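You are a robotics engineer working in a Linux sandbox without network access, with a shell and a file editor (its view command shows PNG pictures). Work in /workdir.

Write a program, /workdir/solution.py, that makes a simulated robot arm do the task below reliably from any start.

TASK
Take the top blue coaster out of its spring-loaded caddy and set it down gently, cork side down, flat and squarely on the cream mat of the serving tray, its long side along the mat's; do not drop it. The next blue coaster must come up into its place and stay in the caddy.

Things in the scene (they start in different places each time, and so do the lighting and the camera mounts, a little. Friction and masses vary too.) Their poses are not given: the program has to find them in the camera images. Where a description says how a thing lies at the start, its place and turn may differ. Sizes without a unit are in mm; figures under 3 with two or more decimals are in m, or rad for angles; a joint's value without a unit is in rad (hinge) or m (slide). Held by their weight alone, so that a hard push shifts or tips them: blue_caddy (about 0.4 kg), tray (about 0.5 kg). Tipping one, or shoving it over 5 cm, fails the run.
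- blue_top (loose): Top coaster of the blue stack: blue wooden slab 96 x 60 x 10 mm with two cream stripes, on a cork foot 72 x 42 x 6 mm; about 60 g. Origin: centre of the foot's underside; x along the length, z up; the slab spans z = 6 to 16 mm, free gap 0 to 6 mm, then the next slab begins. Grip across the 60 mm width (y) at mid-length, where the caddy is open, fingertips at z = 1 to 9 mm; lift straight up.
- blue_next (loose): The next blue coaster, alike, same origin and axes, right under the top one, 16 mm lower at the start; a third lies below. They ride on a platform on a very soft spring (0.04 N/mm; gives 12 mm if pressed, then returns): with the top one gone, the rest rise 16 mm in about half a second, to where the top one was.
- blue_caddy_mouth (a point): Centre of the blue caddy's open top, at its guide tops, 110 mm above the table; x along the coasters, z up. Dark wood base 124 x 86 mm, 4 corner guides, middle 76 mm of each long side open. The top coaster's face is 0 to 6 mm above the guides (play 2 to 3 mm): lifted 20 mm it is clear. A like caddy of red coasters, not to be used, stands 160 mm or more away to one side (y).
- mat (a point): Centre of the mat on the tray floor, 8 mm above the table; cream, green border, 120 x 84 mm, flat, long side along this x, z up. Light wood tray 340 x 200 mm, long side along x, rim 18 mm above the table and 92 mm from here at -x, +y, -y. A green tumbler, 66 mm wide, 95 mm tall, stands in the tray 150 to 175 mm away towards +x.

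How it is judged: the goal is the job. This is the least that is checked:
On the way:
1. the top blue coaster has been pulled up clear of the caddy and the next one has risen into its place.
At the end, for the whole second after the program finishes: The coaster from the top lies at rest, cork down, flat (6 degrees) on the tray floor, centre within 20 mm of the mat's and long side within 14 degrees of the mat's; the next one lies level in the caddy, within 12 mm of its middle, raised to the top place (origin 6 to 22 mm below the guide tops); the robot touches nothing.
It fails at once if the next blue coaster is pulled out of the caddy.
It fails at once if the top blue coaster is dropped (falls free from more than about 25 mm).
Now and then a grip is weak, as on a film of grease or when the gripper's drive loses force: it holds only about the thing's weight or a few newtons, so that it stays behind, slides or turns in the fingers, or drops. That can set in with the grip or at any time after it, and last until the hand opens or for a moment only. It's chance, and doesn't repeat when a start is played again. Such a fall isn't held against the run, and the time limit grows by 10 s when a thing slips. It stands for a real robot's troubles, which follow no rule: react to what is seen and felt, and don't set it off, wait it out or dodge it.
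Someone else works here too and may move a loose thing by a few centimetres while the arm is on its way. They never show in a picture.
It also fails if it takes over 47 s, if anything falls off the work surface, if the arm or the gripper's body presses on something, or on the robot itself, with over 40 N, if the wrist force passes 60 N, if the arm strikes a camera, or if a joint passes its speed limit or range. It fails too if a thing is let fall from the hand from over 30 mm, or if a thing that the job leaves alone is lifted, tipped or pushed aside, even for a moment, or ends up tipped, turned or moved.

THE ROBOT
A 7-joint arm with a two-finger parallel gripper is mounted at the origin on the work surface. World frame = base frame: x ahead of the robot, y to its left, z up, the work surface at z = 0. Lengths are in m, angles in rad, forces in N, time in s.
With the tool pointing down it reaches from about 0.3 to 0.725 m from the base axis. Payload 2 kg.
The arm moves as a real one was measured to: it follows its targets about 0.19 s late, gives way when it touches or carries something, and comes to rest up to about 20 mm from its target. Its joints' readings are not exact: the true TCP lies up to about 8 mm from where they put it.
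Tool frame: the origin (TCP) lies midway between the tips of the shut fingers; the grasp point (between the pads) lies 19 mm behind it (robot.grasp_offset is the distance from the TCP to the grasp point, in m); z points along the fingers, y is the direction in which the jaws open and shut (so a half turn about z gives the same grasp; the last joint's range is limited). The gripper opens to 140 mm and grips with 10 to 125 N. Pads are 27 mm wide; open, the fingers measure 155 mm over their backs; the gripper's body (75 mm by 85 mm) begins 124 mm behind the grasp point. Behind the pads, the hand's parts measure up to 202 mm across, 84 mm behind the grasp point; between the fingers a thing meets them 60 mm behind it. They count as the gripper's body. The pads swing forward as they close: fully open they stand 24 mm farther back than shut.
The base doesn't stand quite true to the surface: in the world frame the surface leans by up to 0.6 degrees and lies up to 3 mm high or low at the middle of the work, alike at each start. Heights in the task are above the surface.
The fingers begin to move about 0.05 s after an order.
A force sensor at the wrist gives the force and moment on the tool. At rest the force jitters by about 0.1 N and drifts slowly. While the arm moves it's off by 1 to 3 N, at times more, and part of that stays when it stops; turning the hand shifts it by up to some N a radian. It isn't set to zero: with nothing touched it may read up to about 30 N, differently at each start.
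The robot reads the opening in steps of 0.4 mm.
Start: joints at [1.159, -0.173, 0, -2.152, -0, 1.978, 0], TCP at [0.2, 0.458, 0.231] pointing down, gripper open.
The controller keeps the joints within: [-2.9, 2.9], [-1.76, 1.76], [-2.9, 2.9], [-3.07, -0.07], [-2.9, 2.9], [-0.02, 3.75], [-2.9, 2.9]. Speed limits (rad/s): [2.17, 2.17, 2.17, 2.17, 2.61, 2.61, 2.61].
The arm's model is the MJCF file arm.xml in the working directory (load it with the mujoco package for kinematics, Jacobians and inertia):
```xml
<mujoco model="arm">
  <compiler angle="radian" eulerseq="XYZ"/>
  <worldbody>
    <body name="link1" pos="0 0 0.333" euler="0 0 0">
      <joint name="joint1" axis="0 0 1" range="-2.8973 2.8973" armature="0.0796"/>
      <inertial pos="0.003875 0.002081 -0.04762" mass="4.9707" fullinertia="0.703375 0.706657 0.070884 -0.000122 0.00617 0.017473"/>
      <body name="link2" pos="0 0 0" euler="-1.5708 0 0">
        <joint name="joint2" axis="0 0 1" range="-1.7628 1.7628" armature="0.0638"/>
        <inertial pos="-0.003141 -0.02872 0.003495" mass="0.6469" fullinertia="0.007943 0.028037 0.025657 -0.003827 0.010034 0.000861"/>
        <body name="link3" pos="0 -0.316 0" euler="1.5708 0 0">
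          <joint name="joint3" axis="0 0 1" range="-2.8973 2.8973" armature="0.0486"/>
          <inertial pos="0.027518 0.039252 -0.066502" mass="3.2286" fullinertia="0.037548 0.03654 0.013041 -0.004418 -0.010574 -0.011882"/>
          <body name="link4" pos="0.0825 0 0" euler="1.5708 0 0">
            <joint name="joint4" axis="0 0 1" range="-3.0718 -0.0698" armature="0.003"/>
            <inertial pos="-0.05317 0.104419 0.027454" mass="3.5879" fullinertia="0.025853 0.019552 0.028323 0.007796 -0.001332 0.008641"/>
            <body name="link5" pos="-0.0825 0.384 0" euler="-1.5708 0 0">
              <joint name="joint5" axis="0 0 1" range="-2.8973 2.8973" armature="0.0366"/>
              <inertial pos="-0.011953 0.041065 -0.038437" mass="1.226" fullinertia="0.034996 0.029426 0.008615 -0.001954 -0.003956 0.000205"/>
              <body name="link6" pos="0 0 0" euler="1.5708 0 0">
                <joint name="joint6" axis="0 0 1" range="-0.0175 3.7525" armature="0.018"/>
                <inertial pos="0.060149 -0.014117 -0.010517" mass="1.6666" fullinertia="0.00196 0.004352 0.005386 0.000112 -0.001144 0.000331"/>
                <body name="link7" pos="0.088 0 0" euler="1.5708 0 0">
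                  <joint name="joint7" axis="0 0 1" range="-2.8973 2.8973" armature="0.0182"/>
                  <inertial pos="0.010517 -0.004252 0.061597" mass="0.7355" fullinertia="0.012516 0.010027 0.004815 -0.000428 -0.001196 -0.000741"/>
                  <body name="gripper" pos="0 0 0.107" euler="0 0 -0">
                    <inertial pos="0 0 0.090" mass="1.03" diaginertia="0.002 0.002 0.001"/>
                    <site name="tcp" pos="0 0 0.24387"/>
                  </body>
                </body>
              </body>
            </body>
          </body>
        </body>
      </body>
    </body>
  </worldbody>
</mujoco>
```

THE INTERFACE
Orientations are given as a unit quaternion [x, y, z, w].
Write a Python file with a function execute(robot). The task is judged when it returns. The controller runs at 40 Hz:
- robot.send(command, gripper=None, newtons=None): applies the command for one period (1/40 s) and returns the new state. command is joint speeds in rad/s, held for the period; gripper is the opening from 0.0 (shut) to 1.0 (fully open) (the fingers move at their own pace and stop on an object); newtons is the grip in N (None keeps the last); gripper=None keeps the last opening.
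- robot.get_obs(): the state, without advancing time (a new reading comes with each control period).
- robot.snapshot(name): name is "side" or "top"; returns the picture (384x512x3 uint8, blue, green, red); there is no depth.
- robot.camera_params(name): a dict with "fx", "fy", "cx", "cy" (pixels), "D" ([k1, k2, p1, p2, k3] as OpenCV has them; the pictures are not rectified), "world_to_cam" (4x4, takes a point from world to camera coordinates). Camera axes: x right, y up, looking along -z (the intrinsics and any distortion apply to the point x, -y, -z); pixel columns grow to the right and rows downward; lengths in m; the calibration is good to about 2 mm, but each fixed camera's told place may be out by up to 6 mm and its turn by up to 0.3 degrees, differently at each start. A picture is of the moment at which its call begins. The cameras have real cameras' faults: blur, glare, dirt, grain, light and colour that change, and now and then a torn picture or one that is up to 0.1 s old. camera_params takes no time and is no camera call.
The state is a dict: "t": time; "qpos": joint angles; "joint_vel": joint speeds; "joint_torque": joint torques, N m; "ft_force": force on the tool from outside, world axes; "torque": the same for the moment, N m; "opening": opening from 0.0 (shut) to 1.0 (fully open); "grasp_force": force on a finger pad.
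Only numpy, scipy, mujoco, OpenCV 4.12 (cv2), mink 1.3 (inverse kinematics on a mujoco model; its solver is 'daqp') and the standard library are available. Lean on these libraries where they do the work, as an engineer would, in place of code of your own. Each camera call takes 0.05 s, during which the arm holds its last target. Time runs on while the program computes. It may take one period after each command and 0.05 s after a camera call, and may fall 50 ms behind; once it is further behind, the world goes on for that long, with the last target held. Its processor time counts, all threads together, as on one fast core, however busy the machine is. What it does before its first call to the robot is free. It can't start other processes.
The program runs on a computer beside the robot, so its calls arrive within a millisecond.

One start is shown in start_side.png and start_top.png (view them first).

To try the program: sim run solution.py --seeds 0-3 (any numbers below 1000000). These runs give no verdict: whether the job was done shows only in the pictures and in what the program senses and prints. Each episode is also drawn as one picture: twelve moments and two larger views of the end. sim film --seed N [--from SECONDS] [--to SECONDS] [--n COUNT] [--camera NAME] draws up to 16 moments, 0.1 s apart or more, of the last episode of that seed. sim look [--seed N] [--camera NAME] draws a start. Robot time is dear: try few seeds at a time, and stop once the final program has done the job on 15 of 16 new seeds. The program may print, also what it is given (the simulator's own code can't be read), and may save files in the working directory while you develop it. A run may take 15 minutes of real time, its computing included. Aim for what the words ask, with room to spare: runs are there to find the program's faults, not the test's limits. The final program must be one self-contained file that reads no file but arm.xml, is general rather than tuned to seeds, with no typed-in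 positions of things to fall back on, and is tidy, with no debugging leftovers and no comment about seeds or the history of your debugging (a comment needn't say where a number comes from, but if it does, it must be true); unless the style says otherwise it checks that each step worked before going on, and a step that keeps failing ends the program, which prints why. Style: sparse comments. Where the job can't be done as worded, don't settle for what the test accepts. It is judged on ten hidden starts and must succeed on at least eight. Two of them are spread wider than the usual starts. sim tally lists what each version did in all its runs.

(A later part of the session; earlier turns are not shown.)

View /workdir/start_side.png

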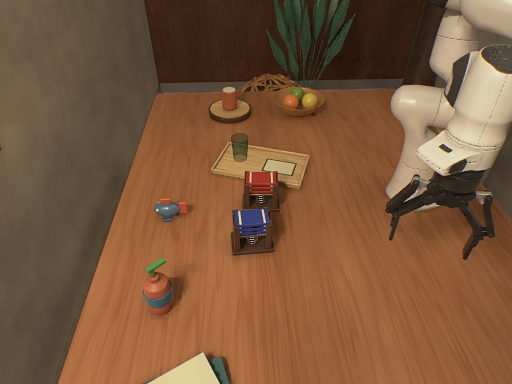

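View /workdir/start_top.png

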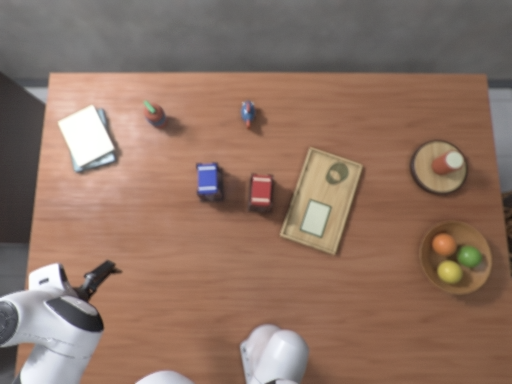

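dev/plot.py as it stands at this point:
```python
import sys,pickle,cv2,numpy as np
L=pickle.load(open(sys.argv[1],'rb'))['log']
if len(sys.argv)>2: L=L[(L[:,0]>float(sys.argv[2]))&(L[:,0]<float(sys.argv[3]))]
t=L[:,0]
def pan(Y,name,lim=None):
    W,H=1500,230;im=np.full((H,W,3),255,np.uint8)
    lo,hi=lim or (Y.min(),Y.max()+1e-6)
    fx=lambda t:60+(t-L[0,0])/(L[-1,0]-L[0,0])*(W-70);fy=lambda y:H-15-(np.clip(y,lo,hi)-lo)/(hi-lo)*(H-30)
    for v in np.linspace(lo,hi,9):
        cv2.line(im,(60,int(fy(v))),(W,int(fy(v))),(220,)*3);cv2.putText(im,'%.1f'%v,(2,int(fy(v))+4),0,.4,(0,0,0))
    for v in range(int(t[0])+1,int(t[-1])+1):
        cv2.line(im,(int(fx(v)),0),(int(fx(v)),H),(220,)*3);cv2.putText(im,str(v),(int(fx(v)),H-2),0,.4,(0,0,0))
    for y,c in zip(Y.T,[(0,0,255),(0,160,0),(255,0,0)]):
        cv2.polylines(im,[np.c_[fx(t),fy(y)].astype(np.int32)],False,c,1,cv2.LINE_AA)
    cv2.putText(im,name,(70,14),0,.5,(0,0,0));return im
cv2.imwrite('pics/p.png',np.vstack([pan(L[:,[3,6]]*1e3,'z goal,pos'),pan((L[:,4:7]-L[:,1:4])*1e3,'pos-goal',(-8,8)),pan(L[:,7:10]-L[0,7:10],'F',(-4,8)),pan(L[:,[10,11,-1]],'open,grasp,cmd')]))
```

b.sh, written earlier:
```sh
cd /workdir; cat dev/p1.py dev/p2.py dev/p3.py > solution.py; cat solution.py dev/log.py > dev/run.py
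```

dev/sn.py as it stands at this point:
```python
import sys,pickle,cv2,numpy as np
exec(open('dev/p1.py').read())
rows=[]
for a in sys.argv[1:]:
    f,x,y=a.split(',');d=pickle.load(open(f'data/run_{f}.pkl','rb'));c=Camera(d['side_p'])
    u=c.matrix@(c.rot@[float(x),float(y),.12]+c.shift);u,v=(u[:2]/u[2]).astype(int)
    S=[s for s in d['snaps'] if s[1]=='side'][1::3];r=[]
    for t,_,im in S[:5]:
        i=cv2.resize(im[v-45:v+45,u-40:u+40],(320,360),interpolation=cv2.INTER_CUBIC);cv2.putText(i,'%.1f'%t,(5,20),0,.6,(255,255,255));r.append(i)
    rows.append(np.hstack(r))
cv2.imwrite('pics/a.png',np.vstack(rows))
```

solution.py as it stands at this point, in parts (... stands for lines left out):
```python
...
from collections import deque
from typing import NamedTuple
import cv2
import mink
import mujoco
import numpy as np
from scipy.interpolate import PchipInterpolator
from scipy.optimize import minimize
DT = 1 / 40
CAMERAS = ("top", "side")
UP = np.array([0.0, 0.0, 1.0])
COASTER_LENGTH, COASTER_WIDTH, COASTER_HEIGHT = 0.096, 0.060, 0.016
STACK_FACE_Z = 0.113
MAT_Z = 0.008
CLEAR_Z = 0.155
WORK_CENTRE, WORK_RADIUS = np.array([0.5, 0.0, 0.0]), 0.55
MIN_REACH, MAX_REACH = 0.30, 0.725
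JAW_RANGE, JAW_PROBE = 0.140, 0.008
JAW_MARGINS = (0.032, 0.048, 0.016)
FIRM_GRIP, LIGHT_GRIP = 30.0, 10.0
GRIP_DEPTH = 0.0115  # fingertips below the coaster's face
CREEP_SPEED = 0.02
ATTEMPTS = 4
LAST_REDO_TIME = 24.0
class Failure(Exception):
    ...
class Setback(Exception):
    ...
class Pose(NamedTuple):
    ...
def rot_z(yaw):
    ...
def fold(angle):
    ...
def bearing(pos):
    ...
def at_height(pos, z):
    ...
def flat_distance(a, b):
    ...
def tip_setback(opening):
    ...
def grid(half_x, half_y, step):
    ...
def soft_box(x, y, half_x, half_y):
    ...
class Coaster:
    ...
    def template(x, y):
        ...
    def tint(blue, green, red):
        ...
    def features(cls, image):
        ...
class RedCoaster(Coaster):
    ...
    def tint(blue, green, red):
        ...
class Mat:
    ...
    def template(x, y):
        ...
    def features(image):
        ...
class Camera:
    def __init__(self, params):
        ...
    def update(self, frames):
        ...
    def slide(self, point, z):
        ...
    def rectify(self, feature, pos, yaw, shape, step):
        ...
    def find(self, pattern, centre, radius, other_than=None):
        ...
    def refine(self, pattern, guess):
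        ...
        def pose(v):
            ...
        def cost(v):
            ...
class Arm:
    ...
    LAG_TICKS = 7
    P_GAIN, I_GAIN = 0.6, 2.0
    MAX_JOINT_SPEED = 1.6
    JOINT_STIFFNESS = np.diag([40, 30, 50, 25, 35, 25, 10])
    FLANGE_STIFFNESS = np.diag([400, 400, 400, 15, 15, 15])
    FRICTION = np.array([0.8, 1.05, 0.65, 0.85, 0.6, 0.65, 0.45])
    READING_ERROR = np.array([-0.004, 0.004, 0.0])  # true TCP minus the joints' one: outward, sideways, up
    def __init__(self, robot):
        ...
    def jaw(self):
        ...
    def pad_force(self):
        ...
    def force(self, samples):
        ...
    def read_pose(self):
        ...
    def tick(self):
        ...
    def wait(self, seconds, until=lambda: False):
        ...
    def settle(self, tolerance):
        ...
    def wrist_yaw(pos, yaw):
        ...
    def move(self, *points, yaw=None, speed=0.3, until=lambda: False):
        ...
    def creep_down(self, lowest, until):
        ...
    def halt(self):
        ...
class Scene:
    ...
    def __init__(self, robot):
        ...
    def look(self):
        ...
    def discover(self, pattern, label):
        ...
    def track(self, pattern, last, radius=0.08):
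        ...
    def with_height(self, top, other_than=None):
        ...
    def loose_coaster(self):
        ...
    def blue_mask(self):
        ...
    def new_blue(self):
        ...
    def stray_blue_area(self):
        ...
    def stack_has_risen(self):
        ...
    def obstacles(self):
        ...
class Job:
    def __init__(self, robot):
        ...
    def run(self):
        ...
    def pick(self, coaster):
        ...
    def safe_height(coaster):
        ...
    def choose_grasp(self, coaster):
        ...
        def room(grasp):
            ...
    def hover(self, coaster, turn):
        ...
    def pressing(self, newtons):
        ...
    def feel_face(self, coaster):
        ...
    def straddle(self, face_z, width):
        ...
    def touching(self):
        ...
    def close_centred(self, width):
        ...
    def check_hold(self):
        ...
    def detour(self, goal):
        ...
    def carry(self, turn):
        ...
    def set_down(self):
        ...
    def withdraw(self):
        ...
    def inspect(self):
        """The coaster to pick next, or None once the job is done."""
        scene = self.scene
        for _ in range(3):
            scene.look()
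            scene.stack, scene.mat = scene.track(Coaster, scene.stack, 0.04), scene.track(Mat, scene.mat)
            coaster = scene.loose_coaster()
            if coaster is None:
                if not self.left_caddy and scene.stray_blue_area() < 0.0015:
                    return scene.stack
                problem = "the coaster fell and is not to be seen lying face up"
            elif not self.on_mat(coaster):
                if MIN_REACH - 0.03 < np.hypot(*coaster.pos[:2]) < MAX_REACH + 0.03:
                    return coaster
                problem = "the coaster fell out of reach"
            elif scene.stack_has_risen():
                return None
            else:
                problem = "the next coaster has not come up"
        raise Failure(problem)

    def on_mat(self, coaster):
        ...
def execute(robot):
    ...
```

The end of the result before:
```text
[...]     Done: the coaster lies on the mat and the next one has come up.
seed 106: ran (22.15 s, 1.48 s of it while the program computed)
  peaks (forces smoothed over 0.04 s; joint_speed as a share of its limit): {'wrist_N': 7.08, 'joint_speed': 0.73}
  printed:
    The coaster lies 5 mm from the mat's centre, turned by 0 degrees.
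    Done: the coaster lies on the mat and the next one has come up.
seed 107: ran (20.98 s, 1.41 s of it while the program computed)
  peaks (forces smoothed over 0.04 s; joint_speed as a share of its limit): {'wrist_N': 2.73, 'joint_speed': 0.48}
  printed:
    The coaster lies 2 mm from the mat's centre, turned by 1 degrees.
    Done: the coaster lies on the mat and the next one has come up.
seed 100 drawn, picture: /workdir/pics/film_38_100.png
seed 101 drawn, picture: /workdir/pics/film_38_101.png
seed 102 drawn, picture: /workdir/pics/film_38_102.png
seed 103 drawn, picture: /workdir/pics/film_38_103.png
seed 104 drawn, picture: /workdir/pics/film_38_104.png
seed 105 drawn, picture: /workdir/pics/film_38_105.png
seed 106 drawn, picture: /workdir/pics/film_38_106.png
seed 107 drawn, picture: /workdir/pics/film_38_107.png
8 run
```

```bash
cd /workdir; sim run dev/run.py --seeds 100; python dev/plot.py $(ls -t data/run_* | head -1) 4 17
```

View /workdir/pics/film_38_100.png

View /workdir/pics/p.png

```text
seed 100: ran (39.93 s, 2.02 s of it while the program computed)
  peaks (forces smoothed over 0.04 s; joint_speed as a share of its limit): {'wrist_N': 5.97, 'joint_speed': 0.62}
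  printed:
    0.0 __init__ (577 -3 113 | -19 | 0.89) (372 -238 8 | 5 | 0.92) (558 289 113 | 23 | 0.78)[ -5.9775 -15.0996]
    11.1 pick ('(577 -3 113 | -19 | 0.89)', 0.0, array([2.4, 6.5, 0. ]))
    15.6 set_down z 13.5 minpad 30.0
    The coaster lies 12 mm from the mat's centre, turned by 1 degrees.
    19.5 on_mat (False, '(371 -246 23 | 5 | 0.85)', '(379 -237 8 | 6 | 0.65)', '(577 -3 113 | -19 | 0.90)')
    30.1 pick ('(371 -246 23 | 5 | 0.85)', 0.0, array([3.3, 6.5, 0. ]))
    33.9 set_down z 13.9 minpad 0.1
    The coaster lies 8 mm from the mat's centre, turned by 1 degrees.
    37.8 on_mat (True, '(373 -245 23 | 5 | 0.85)', '(372 -237 8 | 6 | 0.88)', '(577 -3 113 | -19 | 0.90)')
    Done: the coaster lies on the mat and the next one has come up.
    data/run_217027525.pkl
seed 100 drawn, picture: /workdir/pics/film_39_100.png
1 run
```

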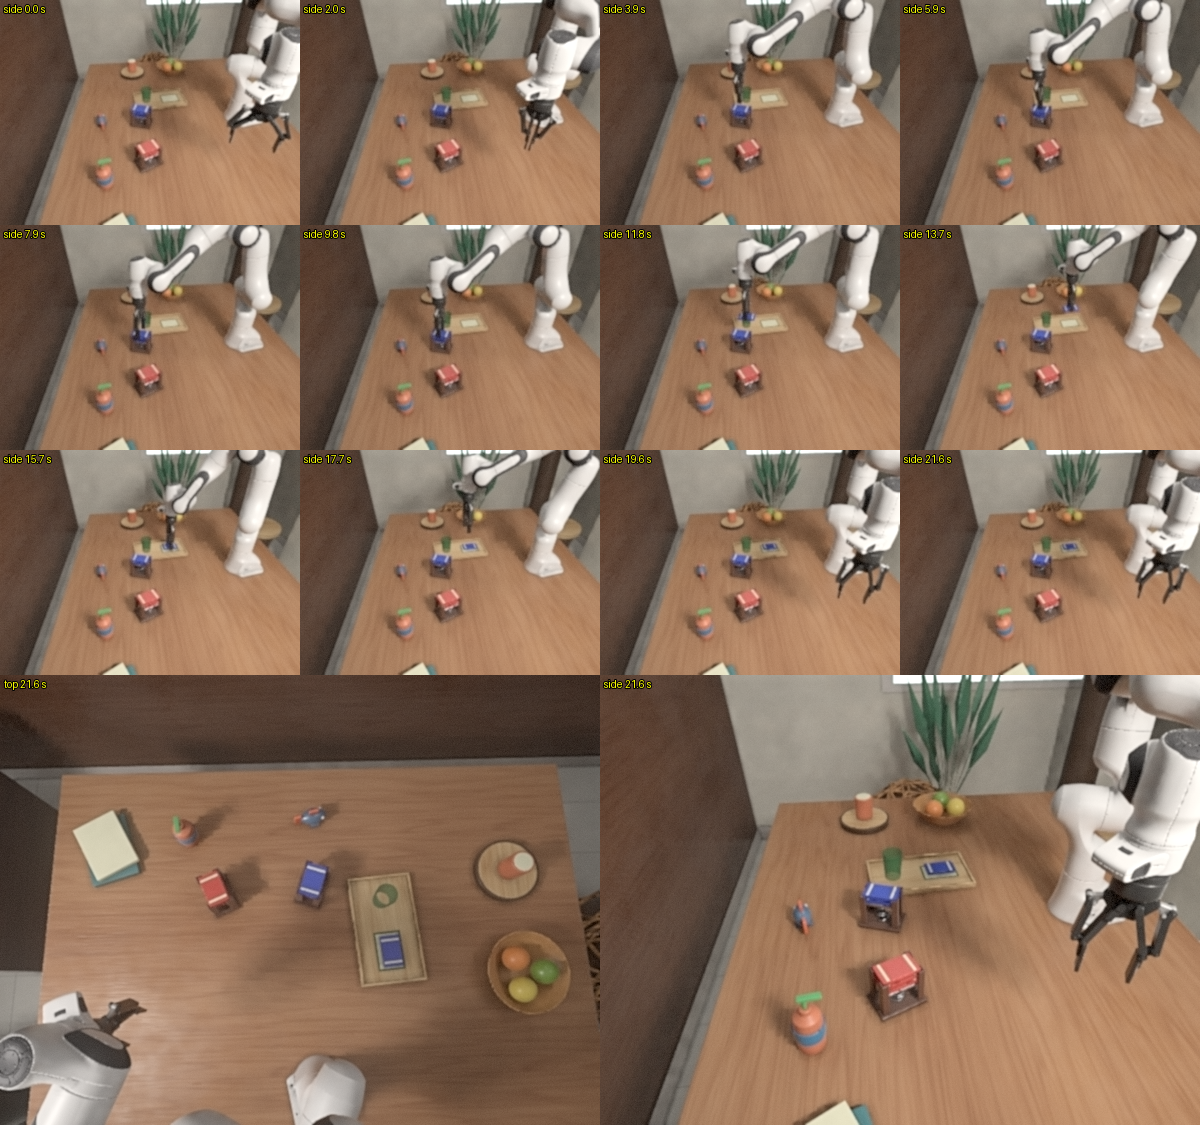

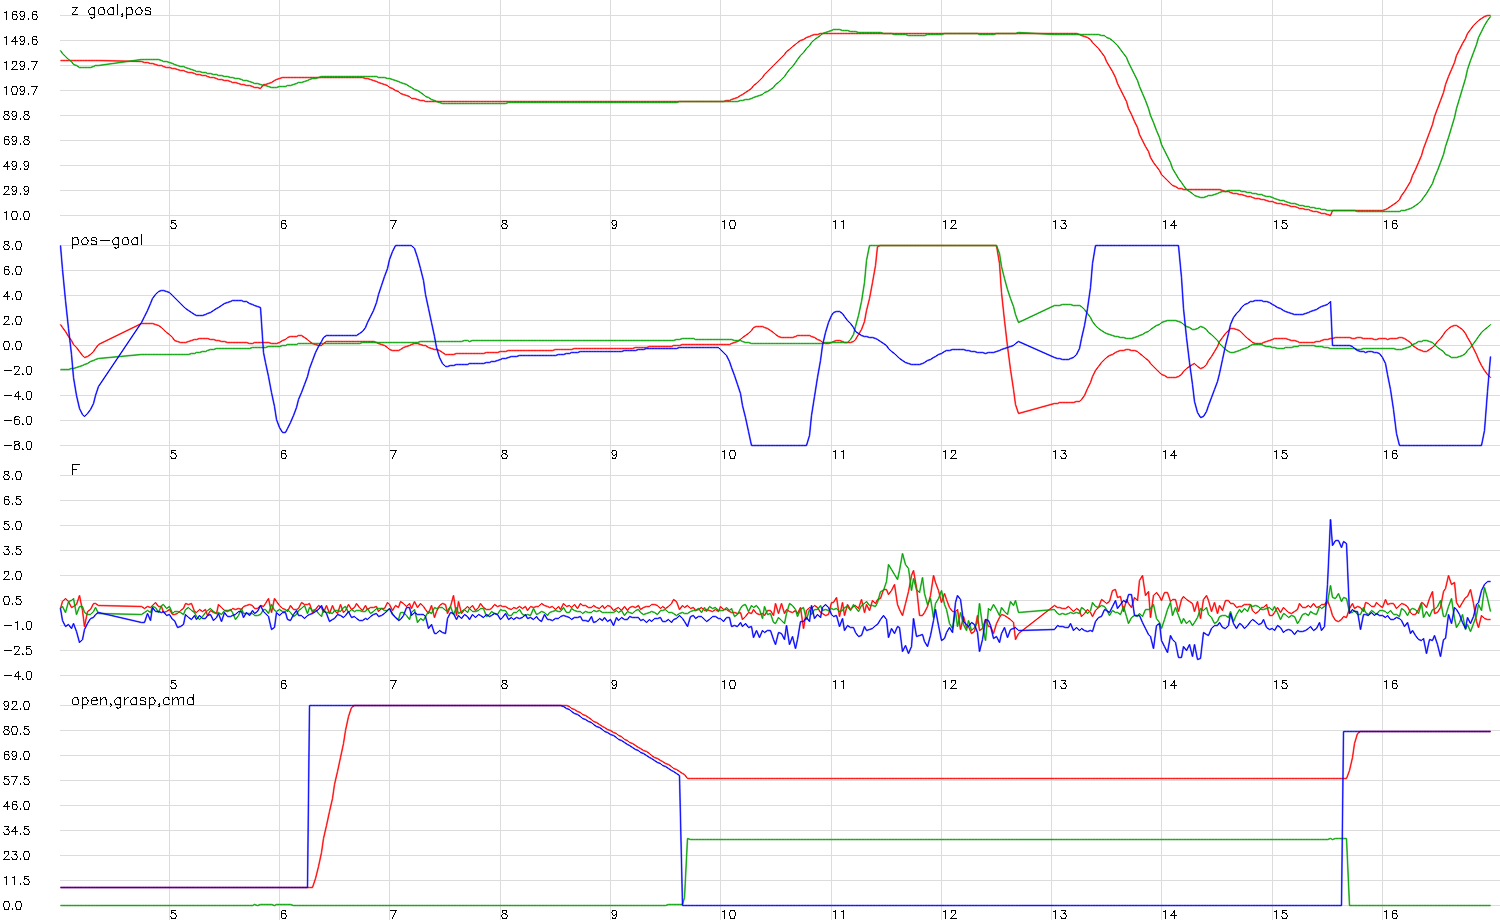

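```bash
cd /workdir; python - <<'E'
s=open('dev/p3.py').read()
s=s.replace('''            scene.stack, scene.mat = scene.track(Coaster, scene.stack, 0.04), scene.track(Mat, scene.mat)
''','''            scene.stack = scene.track(Coaster, scene.stack, 0.04)
            # A coaster on the mat spoils its fit, so only a clear move is believed.
            mat = scene.track(Mat, scene.mat)
            if mat.score > 0.72 and flat_distance(mat.pos, scene.mat.pos) > 0.012:
                scene.mat = mat
''')
open('dev/p3.py','w').write(s)
E
sh dev/b.sh; sim run solution.py --seeds 200-207
```

```text
seed 200: ran (22.62 s, 1.48 s of it while the program computed)
  peaks (forces smoothed over 0.04 s; joint_speed as a share of its limit): {'wrist_N': 4.58, 'joint_speed': 0.53}
  printed:
    The coaster lies 2 mm from the mat's centre, turned by 1 degrees.
    Done: the coaster lies on the mat and the next one has come up.
seed 201: ran (22.27 s, 1.43 s of it while the program computed)
  peaks (forces smoothed over 0.04 s; joint_speed as a share of its limit): {'wrist_N': 3.65, 'joint_speed': 0.57}
  printed:
    The coaster lies 1 mm from the mat's centre, turned by 2 degrees.
    Done: the coaster lies on the mat and the next one has come up.
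seed 202: ran (20.46 s, 1.21 s of it while the program computed)
  peaks (forces smoothed over 0.04 s; joint_speed as a share of its limit): {'wrist_N': 3.2, 'joint_speed': 0.57}
  printed:
    The coaster lies 3 mm from the mat's centre, turned by 1 degrees.
    Done: the coaster lies on the mat and the next one has come up.
seed 203: ran (22.37 s, 1.47 s of it while the program computed)
  peaks (forces smoothed over 0.04 s; joint_speed as a share of its limit): {'wrist_N': 4.12, 'joint_speed': 0.6}
  printed:
    The coaster lies 1 mm from the mat's centre, turned by 0 degrees.
    Done: the coaster lies on the mat and the next one has come up.
seed 204: ran (21.39 s, 1.39 s of it while the program computed)
  peaks (forces smoothed over 0.04 s; joint_speed as a share of its limit): {'wrist_N': 3.93, 'joint_speed': 0.58}
  printed:
    The coaster lies 3 mm from the mat's centre, turned by 1 degrees.
    Done: the coaster lies on the mat and the next one has come up.
seed 205: ran (22.17 s, 1.48 s of it while the program computed)
  peaks (forces smoothed over 0.04 s; joint_speed as a share of its limit): {'wrist_N': 3.02, 'joint_speed': 0.54}
  printed:
    The coaster lies 2 mm from the mat's centre, turned by 1 degrees.
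    Done: the coaster lies on the mat and the next one has come up.
seed 206: ran (21.42 s, 1.47 s of it while the program computed)
  peaks (forces smoothed over 0.04 s; joint_speed as a share of its limit): {'wrist_N': 3.96, 'joint_speed': 0.48}
  printed:
    The coaster lies 1 mm from the mat's centre, turned by 0 degrees.
    Done: the coaster lies on the mat and the next one has come up.
seed 207: ran (21.49 s, 1.42 s of it while the program computed)
  peaks (forces smoothed over 0.04 s; joint_speed as a share of its limit): {'wrist_N': 4.95, 'joint_speed': 0.54}
  printed:
    The coaster lies 2 mm from the mat's centre, turned by 1 degrees.
    Done: the coaster lies on the mat and the next one has come up.
seed 200 drawn, picture: /workdir/pics/film_47_200.png
seed 201 drawn, picture: /workdir/pics/film_47_201.png
seed 202 drawn, picture: /workdir/pics/film_47_202.png
seed 203 drawn, picture: /workdir/pics/film_47_203.png
seed 204 drawn, picture: /workdir/pics/film_47_204.png
seed 205 drawn, picture: /workdir/pics/film_47_205.png
seed 206 drawn, picture: /workdir/pics/film_47_206.png
seed 207 drawn, picture: /workdir/pics/film_47_207.png
8 run
```

```bash
cd /workdir; sim run solution.py --seeds 208-215 | grep -v drawn; sim tally; python - <<'E'
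import cv2,glob,numpy as np
t=[]
for s in range(200,216):
    i=cv2.imread(sorted(glob.glob(f'pics/film_*_{s}.png'))[-1])[790:1070,760:1060]
    i=cv2.resize(i,(400,373),interpolation=cv2.INTER_CUBIC);cv2.putText(i,str(s),(5,360),0,.7,(255,255,255),2);t.append(i)
cv2.imwrite('pics/a.png',np.vstack([np.hstack(t[k:k+4]) for k in range(0,16,4)]))
E
```

View /workdir/pics/a.png

```text
seed 208: ran (21.42 s, 1.43 s of it while the program computed)
  peaks (forces smoothed over 0.04 s; joint_speed as a share of its limit): {'wrist_N': 2.22, 'joint_speed': 0.56}
  printed:
    The coaster lies 2 mm from the mat's centre, turned by 3 degrees.
    Done: the coaster lies on the mat and the next one has come up.
seed 209: ran (21.49 s, 1.37 s of it while the program computed)
  peaks (forces smoothed over 0.04 s; joint_speed as a share of its limit): {'wrist_N': 3.07, 'joint_speed': 0.53}
  printed:
    The coaster lies 8 mm from the mat's centre, turned by 1 degrees.
    Done: the coaster lies on the mat and the next one has come up.
seed 210: ran (21.37 s, 1.45 s of it while the program computed)
  peaks (forces smoothed over 0.04 s; joint_speed as a share of its limit): {'wrist_N': 4.07, 'joint_speed': 0.55}
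  printed:
    The coaster lies 7 mm from the mat's centre, turned by 0 degrees.
    Done: the coaster lies on the mat and the next one has come up.
seed 211: ran (20.91 s, 1.38 s of it while the program computed)
  peaks (forces smoothed over 0.04 s; joint_speed as a share of its limit): {'wrist_N': 3.51, 'joint_speed': 0.57}
  printed:
    The coaster lies 5 mm from the mat's centre, turned by 1 degrees.
    Done: the coaster lies on the mat and the next one has come up.
seed 212: ran (21.92 s, 1.37 s of it while the program computed)
  peaks (forces smoothed over 0.04 s; joint_speed as a share of its limit): {'wrist_N': 2.49, 'joint_speed': 0.56}
  printed:
    The coaster lies 2 mm from the mat's centre, turned by 1 degrees.
    Done: the coaster lies on the mat and the next one has come up.
seed 213: ran (21.74 s, 1.47 s of it while the program computed)
  peaks (forces smoothed over 0.04 s; joint_speed as a share of its limit): {'wrist_N': 4.01, 'joint_speed': 0.53}
  printed:
    The coaster lies 4 mm from the mat's centre, turned by 1 degrees.
    Done: the coaster lies on the mat and the next one has come up.
seed 214: ran (21.67 s, 1.42 s of it while the program computed)
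  peaks (forces smoothed over 0.04 s; joint_speed as a share of its limit): {'wrist_N': 2.22, 'joint_speed': 0.49}
  printed:
    The coaster lies 3 mm from the mat's centre, turned by 0 degrees.
    Done: the coaster lies on the mat and the next one has come up.
seed 215: ran (21.5 s, 1.4 s of it while the program computed)
  peaks (forces smoothed over 0.04 s; joint_speed as a share of its limit): {'wrist_N': 3.55, 'joint_speed': 0.53}
  printed:
    The coaster lies 4 mm from the mat's centre, turned by 0 degrees.
    Done: the coaster lies on the mat and the next one has come up.
8 run
versions 1-2: 6 runs
version 3, dev/run.py: 1 runs, on seeds 0; peak wrist force 3 N, highest fall 0 mm, largest shift of a thing to be left alone 0 mm
version 4, dev/run.py: 4 runs, on seeds 2-5; peak wrist force 6 N, highest fall 0 mm, largest shift of a thing to be left alone 19 mm
version 5, dev/run.py: 6 runs, on seeds 6-11; peak wrist force 6 N, highest fall 0 mm, largest shift of a thing to be left alone 19 mm
version 6, dev/run.py: 8 runs, on seeds 12-19; peak wrist force 6 N, highest fall 0 mm, largest shift of a thing to be left alone 19 mm
version 7, dev/inj0.py: 1 runs, on seeds 13; peak wrist force 5 N, highest fall 0 mm, largest shift of a thing to be left alone 19 mm
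version 8, dev/inj1.py: 1 runs, on seeds 8; peak wrist force 9 N, highest fall 2 mm, largest shift of a thing to be left alone 15 mm
version 9, dev/inj2.py: 1 runs, on seeds 14; peak wrist force 6 N, highest fall 0 mm, largest shift of a thing to be left alone 24 mm
version 10, dev/d1.py: 1 runs, on seeds 8; peak wrist force 6 N, highest fall 109 mm, largest shift of a thing to be left alone 15 mm
version 11, dev/d2.py: 1 runs, on seeds 8; peak wrist force 4 N, highest fall 57 mm, largest shift of a thing to be left alone 31 mm
version 12, solution.py: 8 runs, on seeds 100-107; peak wrist force 7 N, highest fall 0 mm, largest shift of a thing to be left alone 17 mm
version 13, dev/run.py: 1 runs, on seeds 100; peak wrist force 6 N, highest fall 0 mm, largest shift of a thing to be left alone 16 mm
version 14, solution.py as it stands: 16 runs, on seeds 200-215; peak wrist force 5 N, highest fall 0 mm, largest shift of a thing to be left alone 18 mm
```

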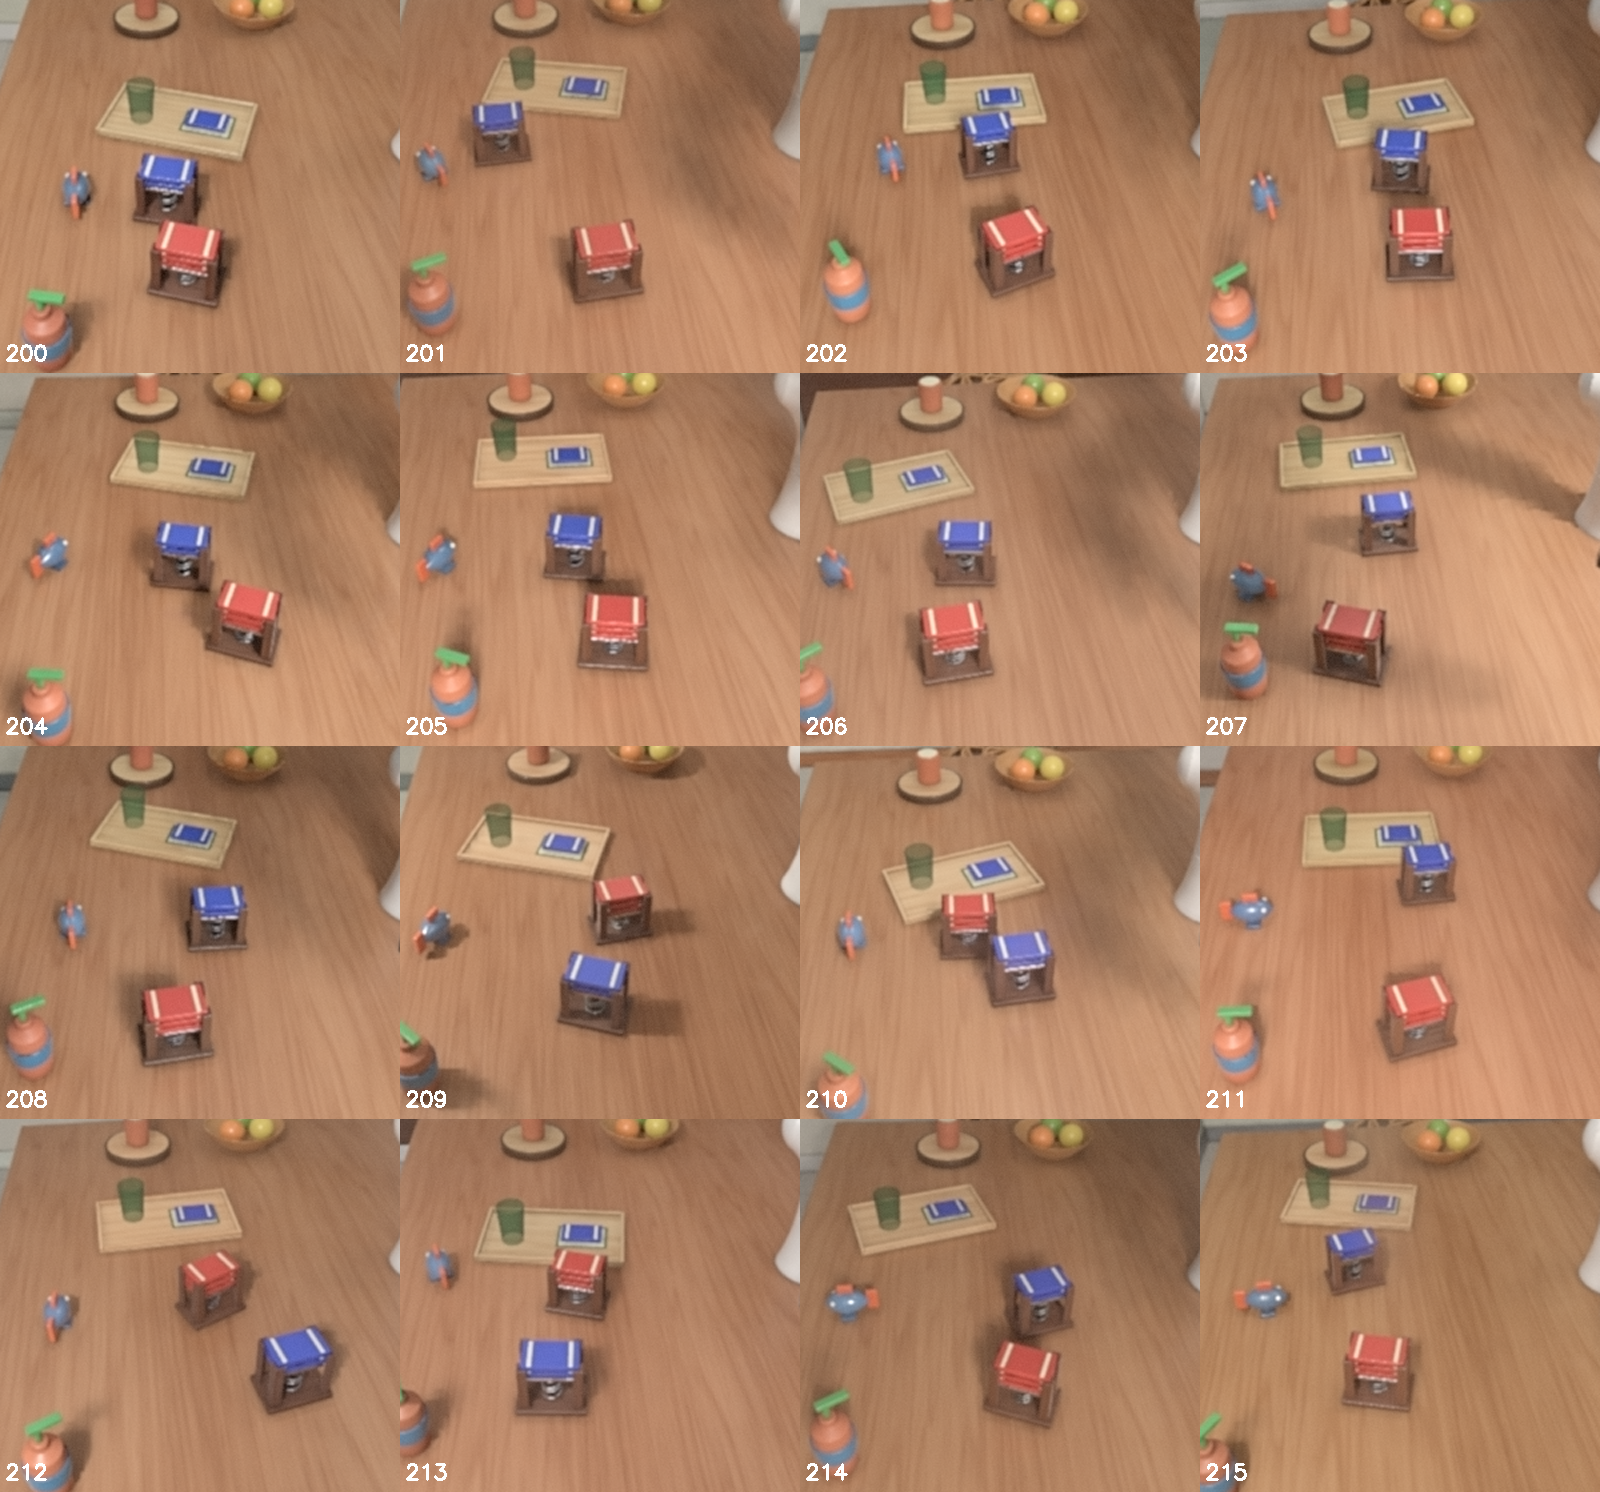

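```bash
cd /workdir; python - <<'E'
import pickle,cv2,numpy as np
rows=[]
for f in('217027525','214931894','214965069'):
    d=pickle.load(open(f'data/run_{f}.pkl','rb'));r=[]
    for c in('side','top'):
        S=[s[2] for s in d['snaps'] if s[1]==c];a,b=np.median(S[:3],0),np.median(S[-3:],0)
        b*=a.mean((0,1))/b.mean((0,1));m=cv2.GaussianBlur(abs(a-b).max(2),(3,3),0)>28
        o=(a*.6).astype(np.uint8);o[m]=(0,255,0);r.append(o)
    rows.append(np.hstack(r))
cv2.imwrite('pics/a.png',np.vstack(rows))
E
grep -n -i "seed\|pickle\|open(" solution.py; wc -l solution.py
```

View /workdir/pics/a.png

```text
624 solution.py
```

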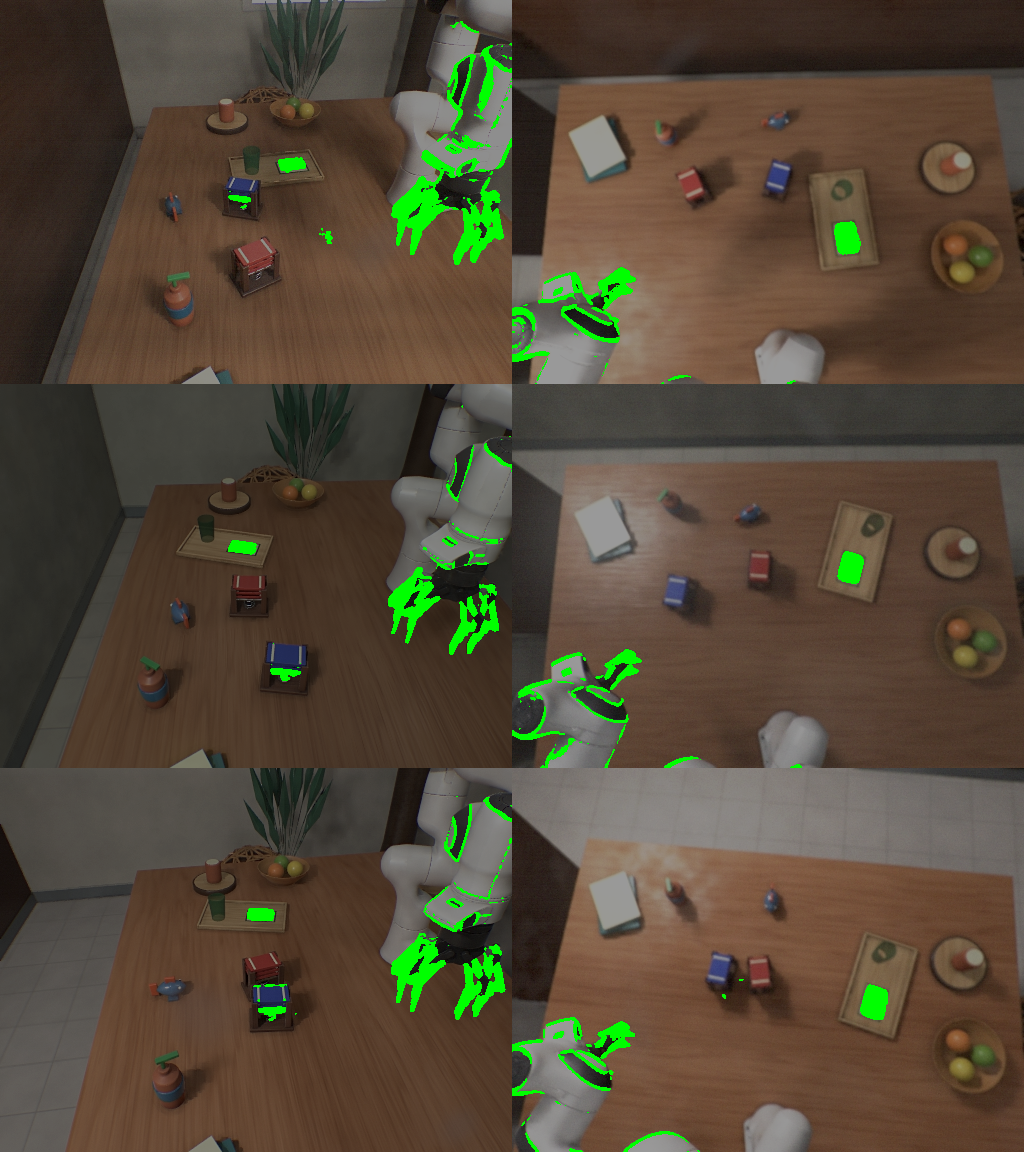

